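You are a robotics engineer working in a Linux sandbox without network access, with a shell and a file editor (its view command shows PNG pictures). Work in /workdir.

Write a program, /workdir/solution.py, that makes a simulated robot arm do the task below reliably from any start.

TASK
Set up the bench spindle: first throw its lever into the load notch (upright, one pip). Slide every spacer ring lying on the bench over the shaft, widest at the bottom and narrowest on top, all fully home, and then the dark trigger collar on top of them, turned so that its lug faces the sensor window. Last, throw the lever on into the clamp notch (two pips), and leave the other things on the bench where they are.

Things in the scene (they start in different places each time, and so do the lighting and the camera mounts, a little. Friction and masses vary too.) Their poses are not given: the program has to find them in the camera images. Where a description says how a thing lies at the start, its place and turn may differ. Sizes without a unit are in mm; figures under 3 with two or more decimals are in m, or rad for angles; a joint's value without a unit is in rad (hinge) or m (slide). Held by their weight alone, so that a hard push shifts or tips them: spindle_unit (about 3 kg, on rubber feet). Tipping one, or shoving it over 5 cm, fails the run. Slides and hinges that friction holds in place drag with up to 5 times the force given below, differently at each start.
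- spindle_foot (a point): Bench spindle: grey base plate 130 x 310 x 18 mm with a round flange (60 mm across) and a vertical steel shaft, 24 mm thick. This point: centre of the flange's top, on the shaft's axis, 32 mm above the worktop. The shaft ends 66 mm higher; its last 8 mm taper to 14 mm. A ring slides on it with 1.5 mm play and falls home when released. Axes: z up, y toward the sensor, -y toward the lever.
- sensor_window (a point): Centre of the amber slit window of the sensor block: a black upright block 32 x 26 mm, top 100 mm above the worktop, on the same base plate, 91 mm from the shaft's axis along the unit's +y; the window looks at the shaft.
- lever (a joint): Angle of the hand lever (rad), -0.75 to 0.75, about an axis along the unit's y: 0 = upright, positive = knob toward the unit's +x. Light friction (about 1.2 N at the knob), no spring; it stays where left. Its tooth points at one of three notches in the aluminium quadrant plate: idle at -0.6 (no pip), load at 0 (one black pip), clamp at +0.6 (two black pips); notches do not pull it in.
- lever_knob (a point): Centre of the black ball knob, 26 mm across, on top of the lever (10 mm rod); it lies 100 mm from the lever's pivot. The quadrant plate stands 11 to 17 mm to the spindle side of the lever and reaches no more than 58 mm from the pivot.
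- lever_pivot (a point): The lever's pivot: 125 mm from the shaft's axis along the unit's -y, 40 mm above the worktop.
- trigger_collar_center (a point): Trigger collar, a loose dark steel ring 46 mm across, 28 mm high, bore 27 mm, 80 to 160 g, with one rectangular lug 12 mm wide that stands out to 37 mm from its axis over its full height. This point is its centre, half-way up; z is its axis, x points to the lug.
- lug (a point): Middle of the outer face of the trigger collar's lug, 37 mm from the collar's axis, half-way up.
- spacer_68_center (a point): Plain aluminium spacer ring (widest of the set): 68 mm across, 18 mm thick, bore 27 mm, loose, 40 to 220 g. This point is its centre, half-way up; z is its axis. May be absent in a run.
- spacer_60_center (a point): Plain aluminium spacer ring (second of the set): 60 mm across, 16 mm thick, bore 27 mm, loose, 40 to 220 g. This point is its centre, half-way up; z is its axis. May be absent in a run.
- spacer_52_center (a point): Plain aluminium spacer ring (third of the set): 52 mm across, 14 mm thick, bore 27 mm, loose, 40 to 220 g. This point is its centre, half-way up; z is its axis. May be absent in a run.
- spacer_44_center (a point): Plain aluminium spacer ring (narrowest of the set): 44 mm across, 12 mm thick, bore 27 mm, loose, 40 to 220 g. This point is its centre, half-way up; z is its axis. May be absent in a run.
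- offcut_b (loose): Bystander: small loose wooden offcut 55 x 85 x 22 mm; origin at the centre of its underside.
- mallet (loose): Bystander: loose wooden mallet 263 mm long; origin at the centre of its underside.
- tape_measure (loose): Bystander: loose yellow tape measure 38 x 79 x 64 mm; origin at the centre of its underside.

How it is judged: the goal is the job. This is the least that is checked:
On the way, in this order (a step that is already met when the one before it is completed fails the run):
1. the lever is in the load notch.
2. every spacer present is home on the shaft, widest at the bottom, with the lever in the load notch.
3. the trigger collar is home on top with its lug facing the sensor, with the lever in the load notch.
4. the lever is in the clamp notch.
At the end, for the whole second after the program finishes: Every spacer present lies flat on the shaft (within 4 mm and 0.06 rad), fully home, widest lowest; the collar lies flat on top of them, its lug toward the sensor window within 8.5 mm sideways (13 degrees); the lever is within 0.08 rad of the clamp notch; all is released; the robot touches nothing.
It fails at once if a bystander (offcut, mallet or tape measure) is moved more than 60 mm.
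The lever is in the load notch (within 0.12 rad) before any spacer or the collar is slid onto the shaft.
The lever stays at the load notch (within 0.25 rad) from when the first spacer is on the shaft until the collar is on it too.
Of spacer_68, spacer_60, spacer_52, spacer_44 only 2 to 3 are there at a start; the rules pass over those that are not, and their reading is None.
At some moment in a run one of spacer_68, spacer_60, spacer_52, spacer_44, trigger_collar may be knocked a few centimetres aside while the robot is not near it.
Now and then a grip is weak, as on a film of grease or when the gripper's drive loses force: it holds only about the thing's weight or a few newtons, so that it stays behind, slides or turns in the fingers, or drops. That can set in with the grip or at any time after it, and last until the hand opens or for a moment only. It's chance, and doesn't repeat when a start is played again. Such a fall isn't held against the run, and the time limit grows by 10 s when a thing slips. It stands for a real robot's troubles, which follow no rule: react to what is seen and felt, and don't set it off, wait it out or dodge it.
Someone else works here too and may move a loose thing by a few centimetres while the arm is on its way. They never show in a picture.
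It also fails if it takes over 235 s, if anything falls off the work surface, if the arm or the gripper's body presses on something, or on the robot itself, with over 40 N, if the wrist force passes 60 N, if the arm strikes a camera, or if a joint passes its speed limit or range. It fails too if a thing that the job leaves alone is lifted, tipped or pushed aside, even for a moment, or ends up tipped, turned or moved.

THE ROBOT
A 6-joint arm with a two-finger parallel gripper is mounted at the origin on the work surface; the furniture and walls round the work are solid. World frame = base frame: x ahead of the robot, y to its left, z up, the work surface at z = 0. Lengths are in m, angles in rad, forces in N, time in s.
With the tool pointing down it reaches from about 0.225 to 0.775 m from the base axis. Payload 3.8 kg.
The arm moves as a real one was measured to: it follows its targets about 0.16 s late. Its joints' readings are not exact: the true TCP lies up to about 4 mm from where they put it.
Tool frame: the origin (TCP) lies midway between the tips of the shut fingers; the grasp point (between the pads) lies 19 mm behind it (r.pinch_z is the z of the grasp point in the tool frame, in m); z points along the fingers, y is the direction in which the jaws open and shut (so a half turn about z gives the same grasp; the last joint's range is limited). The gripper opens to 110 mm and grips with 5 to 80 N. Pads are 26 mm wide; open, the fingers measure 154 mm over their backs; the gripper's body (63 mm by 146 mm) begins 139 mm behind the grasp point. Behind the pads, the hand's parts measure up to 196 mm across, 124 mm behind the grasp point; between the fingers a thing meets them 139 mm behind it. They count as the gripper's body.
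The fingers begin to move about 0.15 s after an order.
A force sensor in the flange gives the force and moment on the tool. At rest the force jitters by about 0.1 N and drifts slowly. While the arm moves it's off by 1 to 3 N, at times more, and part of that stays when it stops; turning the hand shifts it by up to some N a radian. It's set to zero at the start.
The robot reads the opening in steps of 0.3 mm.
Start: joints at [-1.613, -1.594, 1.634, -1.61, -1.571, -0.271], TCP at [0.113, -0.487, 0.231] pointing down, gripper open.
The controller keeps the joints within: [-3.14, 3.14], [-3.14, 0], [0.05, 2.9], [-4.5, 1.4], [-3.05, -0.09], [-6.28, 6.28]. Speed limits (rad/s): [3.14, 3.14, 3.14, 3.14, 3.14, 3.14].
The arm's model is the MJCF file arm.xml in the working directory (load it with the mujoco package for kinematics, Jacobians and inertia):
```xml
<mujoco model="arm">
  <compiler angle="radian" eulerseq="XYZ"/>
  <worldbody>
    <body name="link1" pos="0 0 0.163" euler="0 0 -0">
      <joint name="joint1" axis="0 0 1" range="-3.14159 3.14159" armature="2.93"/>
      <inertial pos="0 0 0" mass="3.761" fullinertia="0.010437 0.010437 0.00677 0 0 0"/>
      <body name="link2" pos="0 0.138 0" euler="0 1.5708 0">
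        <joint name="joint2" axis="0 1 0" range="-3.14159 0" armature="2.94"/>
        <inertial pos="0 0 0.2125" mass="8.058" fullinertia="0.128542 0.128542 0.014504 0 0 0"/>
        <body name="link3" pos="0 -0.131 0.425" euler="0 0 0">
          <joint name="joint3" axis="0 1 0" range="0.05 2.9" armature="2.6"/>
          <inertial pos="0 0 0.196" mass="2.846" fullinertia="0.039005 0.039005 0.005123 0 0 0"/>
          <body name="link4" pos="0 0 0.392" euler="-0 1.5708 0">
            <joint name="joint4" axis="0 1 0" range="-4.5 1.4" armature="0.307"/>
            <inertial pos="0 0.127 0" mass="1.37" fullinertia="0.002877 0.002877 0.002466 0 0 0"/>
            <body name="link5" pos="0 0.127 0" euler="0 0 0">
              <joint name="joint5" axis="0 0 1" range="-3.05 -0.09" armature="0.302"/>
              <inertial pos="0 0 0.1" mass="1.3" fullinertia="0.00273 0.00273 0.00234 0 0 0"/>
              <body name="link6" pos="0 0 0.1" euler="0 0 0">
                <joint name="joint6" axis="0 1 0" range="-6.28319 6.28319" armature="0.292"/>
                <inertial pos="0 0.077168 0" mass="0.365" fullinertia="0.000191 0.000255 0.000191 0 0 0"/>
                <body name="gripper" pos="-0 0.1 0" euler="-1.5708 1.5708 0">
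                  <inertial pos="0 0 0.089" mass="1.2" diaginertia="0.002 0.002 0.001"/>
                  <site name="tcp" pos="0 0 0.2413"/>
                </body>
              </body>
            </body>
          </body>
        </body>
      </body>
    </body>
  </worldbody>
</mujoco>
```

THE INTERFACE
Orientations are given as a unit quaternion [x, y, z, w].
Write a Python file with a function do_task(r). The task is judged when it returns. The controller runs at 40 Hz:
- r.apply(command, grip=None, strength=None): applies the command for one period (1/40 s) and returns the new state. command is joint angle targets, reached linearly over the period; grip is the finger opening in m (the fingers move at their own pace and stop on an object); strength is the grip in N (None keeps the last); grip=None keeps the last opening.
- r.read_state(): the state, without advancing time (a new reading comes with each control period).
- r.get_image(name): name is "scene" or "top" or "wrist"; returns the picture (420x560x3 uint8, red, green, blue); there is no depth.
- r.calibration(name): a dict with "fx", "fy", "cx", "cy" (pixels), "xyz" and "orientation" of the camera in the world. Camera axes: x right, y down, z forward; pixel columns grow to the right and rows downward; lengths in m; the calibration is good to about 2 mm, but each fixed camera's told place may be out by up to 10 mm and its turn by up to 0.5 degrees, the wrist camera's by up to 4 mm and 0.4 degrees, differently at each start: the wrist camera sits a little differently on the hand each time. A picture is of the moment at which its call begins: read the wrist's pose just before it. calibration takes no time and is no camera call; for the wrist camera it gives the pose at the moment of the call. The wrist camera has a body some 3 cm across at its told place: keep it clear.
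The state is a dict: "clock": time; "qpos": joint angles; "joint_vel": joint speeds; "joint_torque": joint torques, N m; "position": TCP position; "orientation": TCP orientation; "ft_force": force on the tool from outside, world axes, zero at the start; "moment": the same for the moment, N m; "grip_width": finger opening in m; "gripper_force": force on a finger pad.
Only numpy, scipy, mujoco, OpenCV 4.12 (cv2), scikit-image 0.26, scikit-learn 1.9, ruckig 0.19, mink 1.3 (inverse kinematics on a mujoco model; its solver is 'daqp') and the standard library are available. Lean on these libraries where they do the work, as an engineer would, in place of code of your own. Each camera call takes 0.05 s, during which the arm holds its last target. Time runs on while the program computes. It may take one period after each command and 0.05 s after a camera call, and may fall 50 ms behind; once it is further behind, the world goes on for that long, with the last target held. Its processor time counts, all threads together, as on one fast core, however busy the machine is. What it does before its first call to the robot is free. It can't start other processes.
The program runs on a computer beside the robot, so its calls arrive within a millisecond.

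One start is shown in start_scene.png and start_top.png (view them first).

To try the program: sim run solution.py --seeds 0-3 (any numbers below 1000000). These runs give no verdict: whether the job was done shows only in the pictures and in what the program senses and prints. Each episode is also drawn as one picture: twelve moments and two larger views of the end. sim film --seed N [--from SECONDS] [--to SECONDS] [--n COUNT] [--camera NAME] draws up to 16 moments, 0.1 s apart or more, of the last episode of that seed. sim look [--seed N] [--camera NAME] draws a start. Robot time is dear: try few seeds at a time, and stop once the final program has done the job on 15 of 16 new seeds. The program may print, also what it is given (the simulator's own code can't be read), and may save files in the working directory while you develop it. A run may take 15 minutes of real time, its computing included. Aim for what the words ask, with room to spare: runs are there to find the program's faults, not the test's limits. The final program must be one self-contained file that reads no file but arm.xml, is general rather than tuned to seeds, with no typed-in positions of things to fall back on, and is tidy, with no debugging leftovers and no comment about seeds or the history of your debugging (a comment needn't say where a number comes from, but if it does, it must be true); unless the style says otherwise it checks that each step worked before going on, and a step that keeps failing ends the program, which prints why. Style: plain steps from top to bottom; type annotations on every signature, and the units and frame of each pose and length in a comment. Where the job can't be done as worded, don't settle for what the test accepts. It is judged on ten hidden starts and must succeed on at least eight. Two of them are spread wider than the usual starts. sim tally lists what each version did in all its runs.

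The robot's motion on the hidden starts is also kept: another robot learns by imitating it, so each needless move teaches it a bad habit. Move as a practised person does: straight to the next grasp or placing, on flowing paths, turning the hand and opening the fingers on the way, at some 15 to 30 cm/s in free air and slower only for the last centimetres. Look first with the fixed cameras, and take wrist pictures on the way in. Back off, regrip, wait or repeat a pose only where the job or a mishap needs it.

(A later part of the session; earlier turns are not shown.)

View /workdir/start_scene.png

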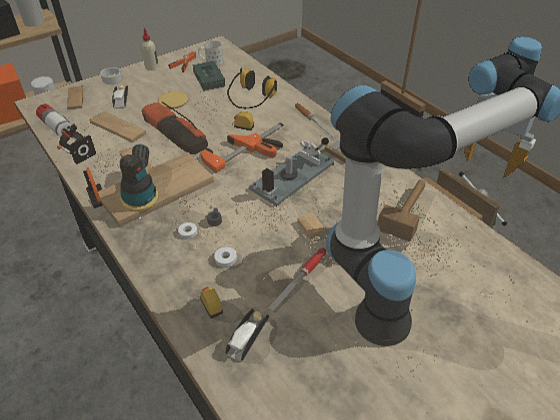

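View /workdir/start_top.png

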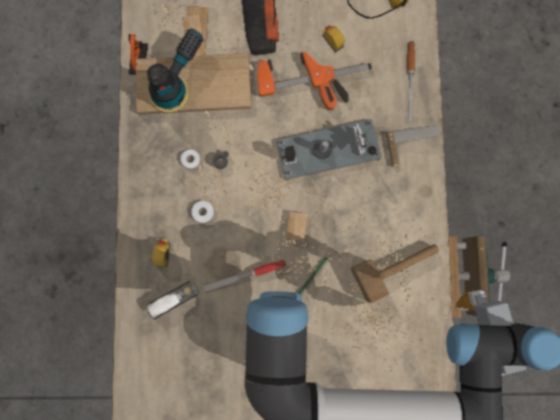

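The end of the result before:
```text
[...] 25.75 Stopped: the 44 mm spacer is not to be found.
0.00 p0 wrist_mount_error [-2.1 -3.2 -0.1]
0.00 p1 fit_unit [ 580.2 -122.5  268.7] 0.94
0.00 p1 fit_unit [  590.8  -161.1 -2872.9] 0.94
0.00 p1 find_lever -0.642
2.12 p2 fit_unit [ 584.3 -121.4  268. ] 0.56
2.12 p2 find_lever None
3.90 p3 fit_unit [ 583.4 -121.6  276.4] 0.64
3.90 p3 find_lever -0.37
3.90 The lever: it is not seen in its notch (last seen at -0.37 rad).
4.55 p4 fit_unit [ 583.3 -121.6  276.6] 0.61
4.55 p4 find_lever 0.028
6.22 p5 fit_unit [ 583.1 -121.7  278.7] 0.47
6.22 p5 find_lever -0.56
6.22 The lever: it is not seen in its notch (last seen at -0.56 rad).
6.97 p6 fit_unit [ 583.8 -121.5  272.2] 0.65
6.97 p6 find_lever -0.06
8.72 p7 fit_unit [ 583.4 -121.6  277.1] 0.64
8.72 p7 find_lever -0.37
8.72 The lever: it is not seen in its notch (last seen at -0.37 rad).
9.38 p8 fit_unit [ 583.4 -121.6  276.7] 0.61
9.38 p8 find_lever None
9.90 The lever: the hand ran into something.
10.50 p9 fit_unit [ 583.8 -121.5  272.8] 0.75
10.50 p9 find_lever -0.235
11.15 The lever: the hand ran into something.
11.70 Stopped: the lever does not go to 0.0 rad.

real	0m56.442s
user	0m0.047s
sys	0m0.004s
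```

```bash
cd /workdir; cat > dev/show.py <<'E'
import sys,pickle,cv2,numpy as np
sys.path.insert(0,'.');from solution import View
out=[]
for a in sys.argv[1:]:
    k,ids=a.split(':');P=pickle.load(open(f'data/run_{k}.pkl','rb'))[1]
    for i in ids.split(','):
        n,st,c,im=P[int(i.rstrip('cz'))]
        if 'c' in i: im=np.clip(170+View(c,im).layers[...,[1,1,1]]*60,0,255).astype(np.uint8)
        if 'z' in i: im=cv2.resize(im[130:340,140:420],None,fx=2,fy=2,interpolation=cv2.INTER_CUBIC)
        im=im[...,::-1].copy();cv2.putText(im,f"{k}:{i} t={st['clock']:.1f}",(5,15),0,.5,(0,255,0));out.append(im)
while len(out)%3: out.append(out[0]*0)
cv2.imwrite('pics/t.png',np.vstack([np.hstack(out[i:i+3]) for i in range(0,len(out),3)]))
E
python3 dev/show.py 65285:2,2c,3 16994:7z,8z,11,13z,17z,18z
cat > dev/log.py <<'E'
import sys,pickle,numpy as np
np.set_printoptions(precision=1,suppress=True,linewidth=160)
L=pickle.load(open(f'data/run_{sys.argv[1]}.pkl','rb'))[0]
for q,g,s in L[::int(sys.argv[4])]:
    if float(sys.argv[2])<s['clock']<float(sys.argv[3]): print(f"{s['clock']:.2f}",s['position']*1e3,s['ft_force'],f"{s['grip_width']*1e3:.1f} {s['gripper_force']:.1f}")
E
python3 dev/log.py 16994 2 10.5 3
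```

View /workdir/pics/t.png

```text
2.08 [ 492.3 -260.7  173.5] [ 4.1 -2.  -0.4] 50.0 0.0
2.15 [ 509.  -250.6  171. ] [ 4.1 -1.  -0.7] 50.0 0.0
2.27 [ 531.2 -236.8  167.4] [ 5.2 -1.2  0.1] 50.0 0.0
2.35 [ 539.3 -231.8  165.9] [ 5.9 -2.3 -0.6] 50.0 0.0
2.42 [ 543.4 -228.7  163.6] [ 5.3 -1.9  0.4] 50.0 0.0
2.50 [ 544.3 -227.2  158.9] [ 4.9 -2.3  0.5] 50.0 0.0
2.58 [ 544.1 -226.6  151.2] [ 4.7 -2.5  1.1] 50.0 0.0
2.65 [ 543.9 -226.4  141.7] [ 5.2 -2.2 -0. ] 50.0 0.0
2.73 [ 543.6 -226.2  132.1] [ 4.9 -1.9 -1.6] 50.0 0.0
2.80 [ 543.6 -226.1  124.5] [ 5.1 -2.3 -1.4] 50.0 0.0
2.88 [ 544.8 -226.4  120.2] [ 4.2 -2.2 -1.1] 50.0 0.0
2.95 [ 548.3 -227.4  118.7] [ 4.2 -1.6 -0.1] 50.0 0.0
3.02 [ 554.3 -229.3  119.3] [ 4.2 -2.6 -0. ] 50.0 0.0
3.10 [ 561.  -231.3  120.3] [-7.7  2.6  8.2] 50.0 6.2
3.17 [ 568.9 -233.7  122. ] [-5.7  0.8  6.5] 50.0 5.1
3.25 [ 577.3 -236.2  123.8] [-3.7  0.1  6.6] 50.0 4.4
3.33 [ 585.4 -238.6  125.4] [-2.1 -0.7  5.2] 50.0 3.9
3.40 [ 592.  -240.6  126.7] [-2.5 -0.5  5.9] 50.0 3.6
3.48 [ 596.1 -241.7  127.5] [-1.8 -0.3  5.2] 50.0 3.4
3.55 [ 597.9 -242.3  127.8] [-1.9 -0.6  4.5] 50.0 3.3
3.62 [ 598.6 -242.5  128.3] [-1.5 -1.2  0.1] 50.0 3.0
3.70 [ 598.3 -242.3  129.9] [ 1.6 -1.6 -4.4] 50.0 1.5
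3.77 [ 597.6 -242.   134.8] [ 4.7 -2.7 -1.7] 50.0 0.2
3.90 [ 594.7 -241.2  149.6] [ 5.2 -2.7 -0.6] 50.0 0.0
3.98 [ 592.6 -240.5  158.2] [ 4.8 -2.5 -0.6] 50.0 0.0
4.05 [ 591.1 -239.3  165.8] [ 4.7 -2.6  0. ] 50.0 0.0
4.12 [ 590.3 -236.1  170.4] [ 4.8 -4.4  0.3] 50.0 0.0
4.20 [ 590.9 -229.5  171.9] [ 4.9 -4.   0.9] 50.0 0.0
4.28 [ 592.6 -218.6  171.3] [ 4.7 -3.7  0.6] 50.0 0.0
4.35 [ 595.4 -203.6  169.5] [ 4.7 -4.5 -1.1] 50.0 0.0
4.42 [ 598.7 -185.6  167. ] [ 4.2 -2.9 -0.1] 50.0 0.0
4.50 [ 602.4 -166.2  164.3] [ 4.8 -3.  -0.7] 50.0 0.0
4.58 [ 606.1 -146.2  161.5] [ 4.7 -2.3 -0.9] 59.2 0.0
4.65 [ 609.8 -125.9  158.5] [ 5.4 -2.6 -0.6] 78.0 0.0
4.72 [ 613.6 -105.5  155.5] [ 4.7 -2.5 -0.5] 82.9 0.0
4.80 [617.4 -85.1 152.6] [ 4.4 -2.9 -0.8] 83.9 0.0
4.88 [621.1 -64.7 149.7] [ 4.8 -3.  -0.5] 83.9 0.0
4.95 [624.9 -44.2 146.7] [ 5.3 -2.6 -0.3] 83.9 0.0
5.03 [628.7 -23.8 143.7] [ 5.1 -2.9 -0.2] 83.9 0.0
5.10 [632.4  -3.4 140.7] [ 3.4 -2.4 -1.2] 83.9 0.0
5.22 [638.5  29.9 135.9] [ 5.9 -3.2 -0.2] 83.9 0.0
5.30 [641.4  46.6 133.4] [ 6.  -1.9 -1.1] 83.9 0.0
5.38 [643.4  61.1 131. ] [ 5.1 -1.   0.3] 83.9 0.0
5.45 [644.   71.9 127.3] [ 4.6 -1.3  1. ] 83.9 0.0
5.53 [644.1  78.6 121.3] [ 4.8 -2.1  1.6] 83.9 0.0
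5.60 [644.1  81.8 112.5] [ 4.4 -1.5  1. ] 83.9 0.0
5.67 [644.1  83.2 101.9] [ 5.4 -2.1  1. ] 83.9 0.0
5.75 [644.1  83.7  90.4] [ 5.  -2.3  0.6] 83.9 0.0
5.83 [644.1  83.9  78.6] [ 5.1 -2.7  0.3] 83.9 0.0
5.90 [644.1  84.   66.6] [ 4.4 -3.5  1. ] 83.9 0.0
5.97 [644.1  83.9  54.7] [ 5.1 -2.3  1. ] 83.9 0.0
6.10 [643.9  84.   34.8] [ 4.9 -1.3  0.4] 83.9 0.0
6.17 [644.   83.9  24.6] [ 4.5 -2.4  0.9] 83.9 0.0
6.25 [643.9  83.8  15.6] [ 4.2 -2.1 -0.5] 83.9 0.0
6.33 [643.8  83.8   9.6] [ 4.3 -2.3 -0. ] 83.9 0.0
6.40 [643.8  83.8   6.6] [ 4.8 -2.4 -0.4] 83.9 0.0
6.47 [643.8  83.8   5.3] [ 4.5 -1.7  0.6] 67.1 0.8
6.55 [644.1  83.8   5.1] [ 3.3 -2.3  6. ] 65.1 20.0
6.62 [644.2  83.7   5.1] [ 2.8 -2.1  6.9] 65.1 20.0
6.70 [644.2  83.8   5.2] [ 3.8 -2.   5.4] 65.1 20.0
6.78 [644.   83.8   5.5] [ 4.4 -2.2 -2.5] 65.1 20.0
6.85 [643.6  83.7   8. ] [ 5.3 -2.  -3.1] 65.1 20.0
6.92 [643.5  83.8  14.5] [ 4.2 -1.7 -3.3] 65.1 20.0
7.00 [643.6  83.8  25.5] [ 4.6 -1.8 -3.8] 65.1 20.0
7.08 [643.7  83.4  40.7] [ 5.  -1.5 -2.5] 65.1 20.0
7.15 [643.8  81.4  58.8] [ 5.2 -0.9 -1.4] 65.1 20.0
7.22 [643.5  76.1  77.7] [ 5.1 -0.7 -2. ] 65.1 20.0
7.30 [642.8  66.6  95.1] [ 5.  -1.  -1.7] 65.1 20.0
7.38 [641.5  52.6 109.1] [ 5.7 -0.6 -0.8] 65.1 20.0
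7.45 [639.7  35.1 118.7] [ 4.8 -0.4 -0.9] 65.1 20.0
7.53 [637.6  15.6 123.9] [ 5.2 -1.1 -1.1] 65.1 20.0
7.65 [634.  -19.1 127.1] [ 4.2 -3.9 -1.9] 65.1 20.0
7.72 [632.  -37.6 127.5] [ 3.9 -0.7 -2.7] 65.1 20.0
7.80 [630.5 -57.2 127.7] [ 5.  -1.4 -1.7] 65.1 20.0
7.88 [629.2 -76.4 127.8] [ 5.  -1.7 -1.4] 65.1 20.0
8.00 [ 627.  -102.3  127.7] [ 4.  -3.6 -1.7] 65.1 20.0
8.07 [ 626.  -111.3  127.7] [ 5.2 -2.  -2.2] 65.1 20.0
8.15 [ 625.3 -116.7  127.4] [ 4.3 -2.8 -1.4] 65.1 20.0
8.22 [ 625.  -119.2  125.8] [ 4.3 -2.3 -0.6] 65.1 20.0
8.30 [ 624.7 -120.1  122.6] [ 5.  -2.3 -1.3] 65.1 20.0
8.38 [ 624.7 -120.5  118.7] [ 4.5 -2.8 -1.9] 65.1 20.0
8.45 [ 624.7 -120.7  114.4] [ 4.5 -1.9 -1. ] 65.1 20.0
8.53 [ 624.6 -120.8  110. ] [ 4.5 -1.9 -1.9] 65.1 20.0
8.60 [ 624.6 -120.8  105.5] [ 5.1 -2.8 -2. ] 65.1 20.0
8.68 [ 624.6 -120.8  101. ] [ 4.9 -2.6 -1.9] 65.1 20.0
8.75 [ 624.6 -120.8   96.5] [ 5.4 -1.8 -1.8] 65.1 20.0
8.82 [ 624.6 -120.8   92. ] [ 4.7 -1.8 -2.3] 65.1 20.0
8.90 [ 624.6 -120.8   87.5] [ 4.6 -2.6 -1.9] 65.1 20.0
8.97 [ 624.6 -120.8   83. ] [ 4.9 -3.4 -1. ] 65.1 20.0
9.05 [ 624.6 -120.8   78.5] [ 4.1 -2.8 -1.8] 65.1 20.0
9.12 [ 624.6 -120.8   74. ] [ 4.9 -2.  -0.9] 65.1 20.0
9.20 [ 624.6 -120.8   69.5] [ 5.  -2.8 -1.5] 65.1 20.0
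9.28 [ 624.6 -120.8   65. ] [ 4.8 -1.9 -0.7] 65.1 20.0
9.35 [ 624.6 -120.8   60.5] [ 5.7 -2.2 -1.9] 65.1 20.0
9.43 [ 624.6 -120.8   56. ] [ 4.4 -2.3 -1.1] 65.1 20.0
9.50 [ 624.6 -120.8   51.5] [ 4.7 -2.1 -2. ] 65.1 20.0
9.57 [ 624.6 -120.8   47.1] [ 4.7 -2.2 -1.7] 65.1 20.0
9.65 [ 624.5 -120.7   43.5] [ 4.8 -3.2 -1.7] 65.1 20.0
9.72 [ 624.4 -120.7   41.3] [ 4.7 -2.7 -2.4] 65.1 20.0
9.80 [ 624.5 -120.7   40.4] [ 4.9 -2.4 -1.8] 65.1 20.0
9.88 [ 624.6 -120.8   40.2] [ 4.9 -2.4  0.3] 78.0 0.0
9.95 [ 624.6 -120.8   40.3] [ 4.9 -2.5  0.3] 82.9 0.0
10.03 [ 624.5 -120.8   41.4] [ 4.3 -1.8 -1.7] 83.9 0.0
10.10 [ 624.5 -120.8   45.4] [ 5.3 -2.  -0.9] 83.9 0.0
10.18 [ 624.5 -120.7   53.4] [ 4.7 -2.1 -2. ] 83.9 0.0
10.30 [ 624.7 -120.8   75.3] [ 5.  -2.6  1.3] 83.9 0.0
10.38 [ 625.  -120.9   89.2] [ 4.9 -2.1 -1.2] 83.9 0.0
10.45 [ 624.9 -120.5  102.4] [ 4.7 -1.6 -0.6] 83.9 0.0
```

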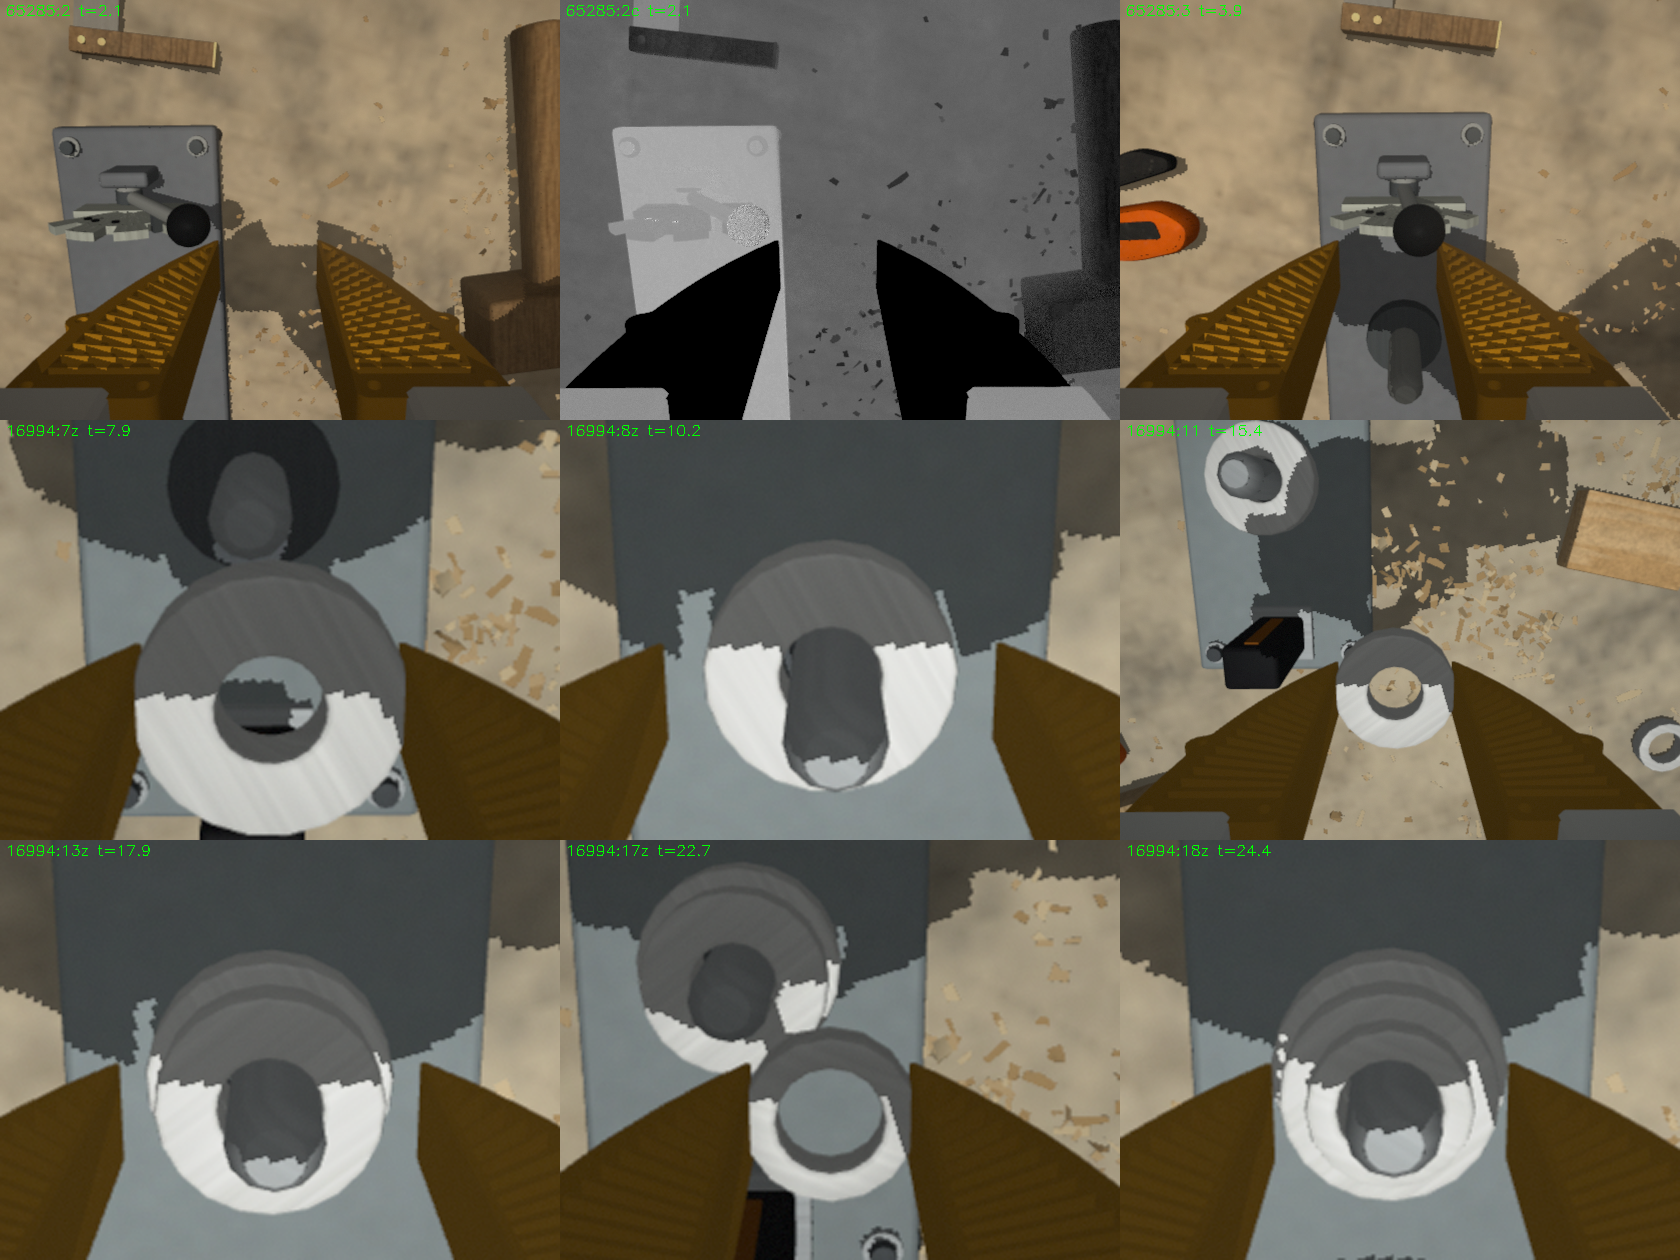

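```bash
cd /workdir; cat > dev/ed.py <<'E'
s=open('/workdir/solution.py').read()
def rep(a,b):
    global s
    assert s.count(a)==1,(s.count(a),a)
    s=s.replace(a,b)
def between(a,b,new):
    global s
    i=s.index(a);j=s.index(b,i) if b else len(s)
    s=s[:i]+new+s[j:]
def save(): open('/workdir/solution.py','w').write(s)
E
PYTHONPATH=dev python3 - <<'E'
from ed import *
rep('''that lie on an edge of the picture
''','''that lie on an edge of the picture
    matched: Array  # edge list of those that do
''')
rep("pose, support = guess.copy(), 0.0","pose = guess.copy()")
rep("in_view = np.isfinite(strength).all(axis=1)","in_view = np.isfinite(strength[:, np.abs(offsets) <= 1]).all(axis=1)")
rep("found = in_view & (strength.max(axis=1) > (0.3 if bluer else 0.12))","found = strength.max(axis=1) > (0.3 if bluer else 0.08)")
rep('''        on_edge = found & (np.abs(misses - slopes @ change) < 1.0)
        support = on_edge.sum() / max(in_view.sum(), 0.4 * len(edges))
    return Fit(pose, support)''','''    matched = found & in_view & (np.abs(misses - slopes @ change) < 1.0)
    return Fit(pose, matched.sum() / max(in_view.sum(), 0.4 * len(edges)), edges[matched])''')
between("def fit_unit","def fit_ring",'''def fit_unit(view: View, guess: Array) -> Array | None:
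    """The unit's pose (world) near the guess, if the sides and an end of its base plate show."""
    spread = np.array([0.02, 0.02, 1e-5, 0.1, 1e-5, 1e-5])
    for reaches, least_on_ends in (((6, 3, 3), 8), ((60, 20, 6, 3), 18)):
        fit = fit_edges(view, lambda eye: silhouette(PLATE_EDGES, PLATE_TOP, eye), guess, spread,
                        reaches, bluer=1)
        if fit.support > 0.7 and np.count_nonzero(fit.matched[:, 3]) >= least_on_ends:
            return fit.pose
    return None


''')
rep("[fit.pose for fit in (fit_unit(top, guess) for guess in guesses) if fit.support > 0.6]","[pose for guess in guesses if (pose := fit_unit(top, guess)) is not None]")
rep("Fit(fit.pose, 0.0)","fit._replace(support=0.0)")
rep("    fit = fit_ring(view, ring, guess, *((0.1, 0.003) if slant(near) > 0.05 else ()))\n",
"""    if slant(near) > 0.05:
        fit = fit_ring(view, ring, guess, tilt=0.15, rise=0.004)
    else:
        fit = fit_ring(view, ring, guess)
""")
between("        fit = fit_unit(view, self.unit)","    def update_lever",'''        pose = fit_unit(view, self.unit)
        if pose is not None:
            self.unit = pose
        return pose is not None

''')
rep('''        self.update_unit(view)
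        angle = find_lever(view, self.unit)
''','''        angle = find_lever(view, self.unit) if self.update_unit(view) else None
''')
rep("contrast.max() < 0.12","contrast.max() < 0.25")
rep('''    def update_unit(''','''    def align_survey(self) -> None:
        """Shift the rings and the map by the top camera's error, as found at the unit."""
        error = (self.unit - self.surveyed_unit)[:2]  # m, world
        for ring in self.rings:
            ring.pose[:2] += error
        self.clutter = np.roll(self.clutter, np.rint(error / MAP_CELL).astype(int), axis=(1, 0))

    def update_unit(''')
rep("self.unit = survey_unit(top)","self.unit = self.surveyed_unit = survey_unit(top)")
rep("        for ring in bench.rings:\n            mount","        bench.align_survey()\n        for ring in bench.rings:\n            mount")
rep('''            arm.run(until_left=0.02)
            bench.update_lever(arm.look())
''','''            for left in (0.02, 0.0):
                arm.run(until_left=left)
                if bench.update_lever(arm.look()):
                    break
            else:
                raise Mishap("its knob is not to be seen")
''')
rep("at_knob(notch, gap * np.sign(notch - bench.lever), -depth), 0.12)","at_knob(notch, (gap + PAD_GIVE) * np.sign(notch - bench.lever), -depth), 0.12)")
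rep("arm.run(until_left=0.025)\n            if bench","arm.run(until_left=0.015)\n            if bench")
rep("JAW_GAP = ","PAD_GIVE = 0.0015  # how far a pad yields under load\nJAW_GAP = ")
rep("if not -0.004 < widths[-1] - width < 0.008:","if not -0.005 < widths[-1] + 2 * PAD_GIVE - width < 0.007:")
rep("min(widths[-1], width)","min(widths[-1], width - 2 * PAD_GIVE)")
rep("width - 0.014\n","width - 0.016\n")
rep("0.28, 0.16, 0.06","0.28, 0.16, 0.07")
rep("arm.run(until_left=0.0005)","arm.run()")
rep("    hover_z = max(CARRY_Z, ring.pose[2] + 0.04)\n","""    near = np.linalg.norm(ring.pose[:2] - arm.goal[:2]) < 0.05
    hover_z = max(0.075 if near else CARRY_Z, ring.pose[2] + 0.04)  # m, world
""")
rep('''def survey_rings(top: View) -> list[Ring]:
    """The rings on the worktop, from the top camera, in the order they go onto the shaft."""
''','''class Sighting(NamedTuple):
    """A metal ring on the worktop, as the top camera shows it."""
    place: Array  # x, y in m, world
    likeness: Array  # to each of the spacer sizes
    light: float  # log brightness over its surroundings


def spot_rings(top: View) -> list[Sighting]:
    """Every metal ring that the top camera shows on the worktop."""
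''')
between("    peaks = []  #","def wrist_mount_error",'''    sightings = []
    for row, column in np.argwhere(ringlike & has_metal):
        place = MAP_CORNER + MAP_CELL * (np.array([column, row]) + span)
        likeness = scores[:, row, column]
        light = brightness(top, flat_pose(*place, 0.010), SPACER_SIZES[likeness.argmax()][0])
        sightings.append(Sighting(place, likeness, light))
    return sightings


def survey_rings(top: View) -> list[Ring]:
    """The rings on the worktop, from the top camera, in the order they go onto the shaft."""
    sightings = sorted(spot_rings(top), key=lambda sighting: sighting.light)
    if len(sightings) < 3:
        raise StepFailed(f"only {len(sightings)} rings are to be seen")
    collar, *spacers = sightings
    likeness = np.array([spacer.likeness for spacer in spacers]).T
    rings = [Ring(*SPACER_SIZES[size], flat_pose(*spacers[match].place, SPACER_SIZES[size][1]))
             for size, match in zip(*linear_sum_assignment(likeness, maximize=True))]
    return rings + [Ring(*COLLAR_SIZE, flat_pose(*collar.place, COLLAR_SIZE[1]), is_collar=True)]


''')
rep('''held: Array) -> None:
    """Carry the ring, which is at `held` in the hand frame, to the shaft and lower it home."""
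''','''held: Array) -> bool:
    """Carry the ring, which is at `held` in the hand frame, to the shaft and slide it on.

    Returns whether it went all the way down to its seat in the fingers.
    """
''')
rep('''        if force is None or arm.pose[2] + underside < SHAFT_TOP - 0.014:
            return
''','''        if force is None or arm.goal[2] + underside < SHAFT_TOP - 0.014:
            return arm.goal[2] + underside < seat + 0.006
''')
between("def is_home","def do_task",'''def looks_home(view: View, bench: Bench, ring: Ring) -> bool:
    """Whether the picture shows the ring fully home, and a lug toward the sensor."""
    def telling_edges(eye: Array) -> Array:
        """The rims that neither the shaft hides nor the ring below mimics (eye: m, ring frame)."""
        edges = ring.visible_edges(eye)
        on_lug = np.linalg.norm(edges[:, :2], axis=1) > ring.diameter / 2 + 0.001
        return edges[facing(edges, eye) | on_lug]

    home = bench.home(ring)
    spread = np.array([0.001, 0.001, 1e-5, 0.1 if ring.is_collar else 1e-5, 1e-5, 1e-5])
    fit = fit_edges(view, telling_edges, home, spread, (4, 3, 3))
    on_lug = np.linalg.norm(fit.matched[:, :2], axis=1) > ring.diameter / 2 + 0.001
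    lug_right = on_lug.sum() >= 7 and abs(fit.pose[3] - home[3]) < 0.13
    _L.append(f'home {ring} {fit.support:.2f} {on_lug.sum()} {(fit.pose-home)[:4]*1e3}')
    return fit.support > 0.45 and (lug_right or not ring.is_collar)


def feels_home(arm: Arm, bench: Bench, ring: Ring) -> bool:
    """Whether the fingers, closing at the height of a spacer's seat, meet its width."""
    home = bench.home(ring)
    arm.opening = ring.diameter + 2 * JAW_GAP
    arm.aim(np.array([*home[:2], CARRY_Z, arm.nearest_yaw(bench.sensor_yaw, np.pi)]))
    arm.run(until_left=0.004)
    arm.aim_z(home[2] - ring.thickness + TIP_CLEARANCE, THREADING_SPEED)
    there = arm.run_until_touch() is None and arm.grip(ring.diameter)
    let_go(arm, ring)
    return there


def let_go(arm: Arm, ring: Ring) -> None:
    """Release a ring on the shaft and rise until the hand may set off again."""
    arm.release(ring.diameter)
    arm.aim_z(CARRY_Z)
    arm.run(until_left=np.clip(arm.left() - 0.015, 0.0, 0.045))


def spot_stray(view: View, bench: Bench, ring: Ring, near: Array, leaning: bool) -> bool:
    """Look for a dropped or moved ring round a place (x, y in m, world); say whether it shows."""
    guesses = []
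    for tilt in [t * way[:2] for t in (0.25, 0.5, 0.75) for way in spokes(10)] if leaning else [(0, 0)]:
        angle = np.linalg.norm(tilt)
        height = ring.diameter / 2 * np.sin(angle) + ring.thickness * np.cos(angle)
        guesses += [np.array([*near, floor + height, 0.0, *tilt]) for floor in (0.0, PLATE_TOP)]
    best = max((find_ring(view, ring, guess, 0.18) for guess in guesses), key=lambda f: f.support)
    if best.support > 0.6:
        ring.pose = best.pose
    return best.support > 0.6


def recover(arm: Arm, bench: Bench, ring: Ring) -> bool:
    """Find a ring again after a mishap. Returns whether it has ended up home after all."""
    lost_at = arm.pose[:2]  # m, world
    over_shaft = np.linalg.norm(lost_at - bench.unit[:2]) < 0.04
    arm.release(ring.diameter)
    back_off(arm, 0.075 if arm.pose[2] < 0.06 and not over_shaft else CARRY_Z)
    view = arm.look()
    if over_shaft and looks_home(view, bench, ring):
        return True
    if spot_stray(view, bench, ring, lost_at, leaning=False):
        return False

    arm.opening = 0.11
    back_off(arm, 0.18)
    view = arm.look()
    if any(spot_stray(view, bench, ring, lost_at, leaning) for leaning in (False, True)):
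        return False
    if over_shaft and not ring.is_collar and feels_home(arm, bench, ring):
        return True

    arm.aim(np.array([*knob_centre(bench.unit, LOAD_NOTCH)[:2], 0.22, arm.goal[3]]))
    arm.run()  # out of the top camera's way
    others = [other.pose[:2] for other in bench.rings if other is not ring]
    for sighting in spot_rings(arm.look_from("top")):
        if np.linalg.norm(others - sighting.place, axis=1).min() > 0.04:
            ring.pose = flat_pose(*sighting.place, ring.thickness)
            return False
    raise StepFailed(f"{ring} is not to be found")


def mount(arm: Arm, bench: Bench, ring: Ring) -> None:
    """Put a ring onto the shaft, and check that it is home."""
    for _ in range(TRIES):
        try:
            held = pick_up(arm, bench, ring)
            seated = thread_on(arm, bench, ring, held)
            let_go(arm, ring)
            if (ring.is_collar or not seated) and not looks_home(arm.look(), bench, ring):
                raise Mishap("it does not look right on the shaft")
        except Mishap as mishap:
            print(f"{str(ring).capitalize()}: {mishap}.")
            if not recover(arm, bench, ring):
                continue
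        ring.pose = bench.home(ring)
        return
    raise StepFailed(f"{ring} is not on the shaft after {TRIES} tries")


''')
between("    def grip(","    def release",'''    def grip(self, width: float) -> bool:
        """Close the fingers, and say whether they hold a thing of this width (m)."""
        self.opening = width - 0.016
        widths = []
        while len(widths) < 10 or (np.ptp(widths[-3:]) > 0.0004 and len(widths) < 60):
            self.tick()
            widths.append(self.state["grip_width"])
        if -0.005 < widths[-1] + 2 * PAD_GIVE - width < 0.007:
            self.held_width = min(widths[-1], width - 2 * PAD_GIVE)
        return self.held_width is not None

''')
rep("    arm.grip(ring.diameter)\n","""    if not arm.grip(ring.diameter):
        raise Mishap(f"the fingers closed to {arm.state['grip_width'] * 1000:.0f} mm")
""")
save()
E
python3 - <<'E'
s=open('dev/tail.py').read()
s=s.replace("f'{o.pose[[0,1,3]]*1e3} {o.support:.2f}')","None if o is None else o[[0,1,3]]*1e3)").replace("'is_home'","'looks_home'")
s=s.replace("_do=do_task","""_lg=let_go
def let_go(arm,ring):
    _lg(arm,ring)
    if not ring.is_collar: looks_home(arm.look(),_B[0],ring)
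_B=[];_bi=Bench.__init__
def _bn(s,t): _bi(s,t);_B[:]=[s];_C.append(('rings',0,[(r.diameter,r.thickness) for r in s.rings]))
Bench.__init__=_bn
_do=do_task""")
open('dev/tail.py','w').write(s)
E
rm data/run_*; cat solution.py dev/tail.py > dev/rec.py; time sim run dev/rec.py --seeds 0-3; grep -hE "home|lever|unit|held|collar" data/run_*.txt
```

```text
seed 0: ran (34.06 s, 0.13 s of it while the program computed)
  peaks (forces smoothed over 0.04 s; joint_speed as a share of its limit): {'wrist_N': 12.55, 'joint_speed': 0.54}
  printed:
    32.7 Done: the 68 mm spacer, the 60 mm spacer, the 44 mm spacer, the collar on, lever at 0.57 rad.
    data/run_16994
seed 1: ran (37.58 s)
  peaks (forces smoothed over 0.04 s; joint_speed as a share of its limit): {'wrist_N': 12.78, 'joint_speed': 0.54}
  printed:
    26.9 The lever: it is not seen in its notch (last seen at -0.01 rad).
    29.7 The lever: it is not seen in its notch (last seen at 0.58 rad).
    31.7 The lever: it is not seen in its notch (last seen at 0.58 rad).
    33.7 The lever: it is not seen in its notch (last seen at 0.58 rad).
    35.8 The lever: it is not seen in its notch (last seen at 0.58 rad).
    36.3 Stopped: the lever does not go to 0.6 rad.
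    data/run_65285
seed 2: ran (34.68 s, 0.12 s of it while the program computed)
  peaks (forces smoothed over 0.04 s; joint_speed as a share of its limit): {'wrist_N': 16.09, 'joint_speed': 0.57}; upsets: ['spacer_68 was moved 19 mm at 5.9 s']
  printed:
    33.4 Done: the 68 mm spacer, the 60 mm spacer, the 52 mm spacer, the collar on, lever at 0.58 rad.
    data/run_63070
seed 3: ran (34.28 s, 0.38 s of it while the program computed)
  peaks (forces smoothed over 0.04 s; joint_speed as a share of its limit): {'wrist_N': 13.34, 'joint_speed': 0.71}; upsets: ['spindle_unit was moved 25 mm at 1.9 s']
  printed:
    26.8 The collar: it does not look right on the shaft.
    29.8 The lever: it is not seen in its notch (last seen at -0.01 rad).
    32.8 Done: the 60 mm spacer, the 52 mm spacer, the collar on, lever at 0.59 rad.
    data/run_10919
seed 0 drawn, picture: /workdir/pics/film_25_0.png
seed 1 drawn, picture: /workdir/pics/film_25_1.png
seed 2 drawn, picture: /workdir/pics/film_25_2.png
seed 3 drawn, picture: /workdir/pics/film_25_3.png
4 run
0.00 p1 fit_unit [ 559.3 -127.8   49.8]
0.00 p1 fit_unit [  561.3  -167.7 -3091.8]
0.00 p1 find_lever -0.57
2.13 p2 fit_unit [547.  -97.6  47.1]
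2.13 p2 find_lever -0.582
4.26 p3 fit_unit [546.3 -99.1  54.6]
4.26 p3 find_lever 0.0
9.81 p6 see_held [   -0.1    -0.2    11.3 -1887.3]
9.81 p6 fit_unit [548.8 -99.8  54.6]
10.16 p7 see_held [    0.2     0.1    11.3 -1887.3]
10.16 p7 fit_unit [547.9 -99.9  53.9]
home the 60 mm spacer 0.84 0 [ 0.1  0.  -0.   0. ]
12.33 p8 looks_home True
17.41 p11 see_held [   -0.3     0.1     9.3 -1624.7]
17.41 p11 fit_unit [548.7 -99.9  53.5]
17.76 p12 see_held [    0.2     0.3     9.3 -1624.7]
17.76 p12 fit_unit [548.  -99.6  52.1]
home the 52 mm spacer 0.74 0 [ 0.3  0.4 -0.  -0. ]
19.58 p13 looks_home True
20.73 p14 fit_ring the collar [ 514.7  160.8   28.  5204.3    0.     0. ] 0.48
20.91 p15 fit_ring the collar [ 511.7  167.6   28.  5189.4    0.     0. ] 0.70
22.36 p16 fit_ring the collar [ 511.9  167.1   28.  5189.5    0.     0. ] 0.64
24.86 p17 fit_ring the collar [  537.6   -20.    151.1 -5472.7   -29.5    30.9] 0.74
24.86 p17 see_held [  -0.3    0.    23.2 3136.6]
24.86 p17 fit_unit [547.6 -99.   51.4]
25.18 p18 fit_ring the collar [ 544.3  -72.6  151.  1347.9  -40.9   14.8] 0.73
25.18 p18 see_held [  -0.2    0.    23.1 3134.4]
25.18 p18 fit_unit [547.  -99.3  54.2]
home the collar 0.44 9 [-0.2 -0.5 -0.   8.3]
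26.78 p19 looks_home False
26.78 The collar: it does not look right on the shaft.
home the collar 0.63 17 [-0.6 -0.4 -0.   9.2]
27.21 p20 looks_home True
27.96 p21 fit_unit [545.8 -99.   54. ]
27.96 p21 find_lever -0.007
29.76 p22 fit_unit None
29.76 The lever: it is not seen in its notch (last seen at -0.01 rad).
30.71 p23 fit_unit [545.6 -99.2  52.8]
30.71 p23 find_lever 0.568
32.51 p24 fit_unit [546.1 -99.3  51.9]
32.51 p24 find_lever 0.585
32.76 Done: the 60 mm spacer, the 52 mm spacer, the collar on, lever at 0.59 rad.
0.00 p1 fit_unit [ 627.5 -119.5 -296.7]
0.00 p1 fit_unit [ 615.8 -157.8 2845. ]
0.00 p1 find_lever -0.457
2.15 p2 fit_unit [ 623.7 -119.4 -286.5]
2.15 p2 find_lever -0.487
3.88 p3 fit_unit [ 623.1 -120.3 -283. ]
3.88 p3 find_lever 0.0
7.76 p6 see_held [    0.3     0.1    13.3 -1287.8]
7.76 p6 fit_unit [ 625.1 -121.3 -285.1]
8.11 p7 see_held [    0.2     0.2    13.2 -1287.8]
8.11 p7 fit_unit [ 624.4 -121.2 -284.8]
home the 68 mm spacer 0.76 0 [-0.   0.1 -0.   0. ]
10.26 p8 looks_home True
15.46 p11 see_held [    0.3     0.2    11.3 -1286. ]
15.46 p11 fit_unit None
15.81 p12 see_held [    0.3     0.1    11.3 -1286. ]
15.81 p12 fit_unit [ 624.3 -121.1 -284.9]
home the 60 mm spacer 0.81 0 [-0.1  0.3 -0.   0. ]
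17.61 p13 looks_home True
22.08 p16 see_held [   -0.1    -0.      7.3 -1285.9]
22.08 p16 fit_unit None
22.43 p17 see_held [    0.1     0.      7.2 -1285.9]
22.43 p17 fit_unit [ 624.1 -121.2 -284.6]
home the 44 mm spacer 0.68 0 [0.2 0.8 0.  0. ]
23.96 p18 looks_home True
25.23 p19 fit_ring the collar [493.  180.   28.  106.9   0.   -0. ] 0.80
26.06 p20 fit_ring the collar [494.1 180.1  28.  121.3   0.   -0. ] 0.72
28.16 p21 fit_ring the collar [571.2   2.6 151.2 815.   33.4 -37.2] 0.74
28.16 p21 see_held [-0.3 -0.1 23.2 21.1]
28.16 p21 fit_unit None
28.51 p22 fit_ring the collar [ 607.3  -82.4  151.1 1120.4   38.9  -35.5] 0.82
28.51 p22 see_held [-0.4  0.3 23.2  3.3]
28.51 p22 fit_unit None
home the collar 0.66 12 [0.2 0.9 0.  2.7]
29.91 p23 looks_home True
30.66 p24 fit_unit [ 623.3 -121.1 -283.9]
30.66 p24 find_lever -0.015
32.46 p25 fit_unit [ 624.  -121.  -276.2]
32.46 p25 find_lever 0.568
32.71 Done: the 68 mm spacer, the 60 mm spacer, the 44 mm spacer, the collar on, lever at 0.57 rad.
0.00 p1 fit_unit [ 593.6  -22.2 -246.4]
0.00 p1 fit_unit [ 583.9  -61.  2895.2]
0.00 p1 find_lever -0.67
2.35 p2 fit_unit [ 585.8  -24.8 -248.7]
2.35 p2 find_lever -0.672
4.22 p3 fit_unit [ 584.   -26.  -242.6]
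4.22 p3 find_lever 0.005
9.10 p6 see_held [    0.5     0.1    13.2 -1328.2]
9.10 p6 fit_unit None
9.43 p7 see_held [    0.6     0.1    13.2 -1328.2]
9.43 p7 fit_unit None
home the 68 mm spacer 0.71 0 [-0.2  0.1 -0.   0. ]
11.60 p8 looks_home True
16.95 p11 see_held [    0.5     0.1    11.2 -1328.2]
16.95 p11 fit_unit None
17.30 p12 see_held [    0.5     0.2    11.2 -1328.2]
17.30 p12 fit_unit [ 584.8  -27.8 -243.4]
home the 60 mm spacer 0.74 0 [0.1 1.  0.  0. ]
19.12 p13 looks_home True
22.35 p17 see_held [    0.4     0.1     9.2 -1327.3]
22.35 p17 fit_unit None
22.70 p18 see_held [    0.4     0.2     9.1 -1327.3]
22.70 p18 fit_unit None
home the 52 mm spacer 0.73 0 [ 0.2  1.3  0.  -0. ]
24.25 p19 looks_home True
25.43 p20 fit_ring the collar [ 625.6  269.1   28.  2835.9    0.    -0. ] 0.48
25.60 p21 fit_ring the collar [ 625.4  269.6   28.  2509.7    0.    -0. ] 0.68
26.93 p22 fit_ring the collar [ 625.4  268.2   28.  2492.4   -0.    -0. ] 0.68
28.93 p23 fit_ring the collar [ 603.5  103.8  151.2 1842.5  -29.5  -11.7] 0.86
28.93 p23 see_held [   0.2    0.    23.3 3119.8]
28.93 p23 fit_unit [ 584.5  -28.8 -253.5]
29.27 p24 fit_ring the collar [ 590.5   11.7  151.2 1477.2  -37.7   -0.9] 0.84
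29.27 p24 see_held [   0.2    0.    23.3 3119. ]
29.27 p24 fit_unit [ 585.5  -27.1 -248.8]
home the collar 0.74 15 [-0.3 -0.9  0.   2.8]
30.57 p25 looks_home True
31.32 p26 fit_unit [ 585.4  -26.8 -245. ]
31.32 p26 find_lever -0.015
33.12 p27 fit_unit [ 585.6  -25.9 -245.9]
33.12 p27 find_lever 0.58
33.38 Done: the 68 mm spacer, the 60 mm spacer, the 52 mm spacer, the collar on, lever at 0.58 rad.
0.00 p1 fit_unit [ 580.2 -122.5  268.2]
0.00 p1 fit_unit [  590.8  -161.1 -2873.4]
0.00 p1 find_lever -0.642
2.12 p2 fit_unit [ 589.1 -139.   268.8]
2.12 p2 find_lever -0.637
4.20 p3 fit_unit [ 588.3 -139.9  276.9]
4.20 p3 find_lever 0.003
8.30 p6 see_held [   -0.     -0.     11.2 -1847.7]
8.30 p6 fit_unit [ 591.4 -140.5  273.8]
8.65 p7 see_held [    0.      0.1    11.2 -1847.7]
8.65 p7 fit_unit [ 590.5 -140.7  273.2]
home the 60 mm spacer 0.72 0 [ 0.  -0.2 -0.   0. ]
10.82 p8 looks_home True
15.07 p11 see_held [   -0.      0.1     7.3 -1844. ]
15.07 p11 fit_unit [ 591.4 -140.6  272.5]
15.43 p12 see_held [   -0.      0.      7.2 -1844. ]
15.43 p12 fit_unit [ 590.6 -140.8  273. ]
home the 44 mm spacer 0.79 0 [-0.2  0.6  0.   0. ]
17.27 p13 looks_home True
18.57 p14 fit_ring the collar [ 398.1  115.5   28.  5425.2   -0.    -0. ] 0.24
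18.75 p15 fit_ring the collar [ 459.9  168.6   28.  1015.9    0.     0. ] 0.76
20.27 p16 fit_ring the collar [ 460.5  168.    28.  1192.4   -0.     0. ] 0.68
22.40 p17 fit_ring the collar [  538.7   -15.8   151.3 -4692.6   -38.3     0.2] 0.78
22.40 p17 see_held [   -0.5    -0.2    23.3 -2956.6]
22.40 p17 fit_unit [ 591.2 -140.9  278.8]
22.75 p18 fit_ring the collar [  575.2  -101.8   151.4 -4510.5   -39.6     0.9] 0.75
22.75 p18 see_held [   -0.5    -0.     23.3 -2952.1]
22.75 p18 fit_unit [ 589.8 -139.7  275.9]
home the collar 0.66 22 [-0.3 -0.4 -0.  -8.7]
24.38 p19 looks_home True
25.12 p20 fit_unit [ 588.5 -140.1  273.1]
25.12 p20 find_lever -0.007
26.93 p21 fit_unit None
26.93 The lever: it is not seen in its notch (last seen at -0.01 rad).
27.88 p22 fit_unit [ 588.2 -140.7  274.9]
27.88 p22 find_lever 0.578
29.68 p23 fit_unit None
29.68 The lever: it is not seen in its notch (last seen at 0.58 rad).
30.23 p24 fit_unit [ 588.3 -140.4  274.3]
30.23 p24 find_lever 0.578
31.70 p25 fit_unit None
31.70 The lever: it is not seen in its notch (last seen at 0.58 rad).
32.25 p26 fit_unit [ 588.3 -140.2  272.8]
32.25 p26 find_lever 0.58
33.73 p27 fit_unit None
33.73 The lever: it is not seen in its notch (last seen at 0.58 rad).
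34.27 p28 fit_unit [ 588.4 -140.7  272.6]
34.27 p28 find_lever 0.583
35.75 p29 fit_unit None
35.75 The lever: it is not seen in its notch (last seen at 0.58 rad).
36.27 Stopped: the lever does not go to 0.6 rad.

real	1m47.621s
user	0m0.044s
sys	0m0.009s
```

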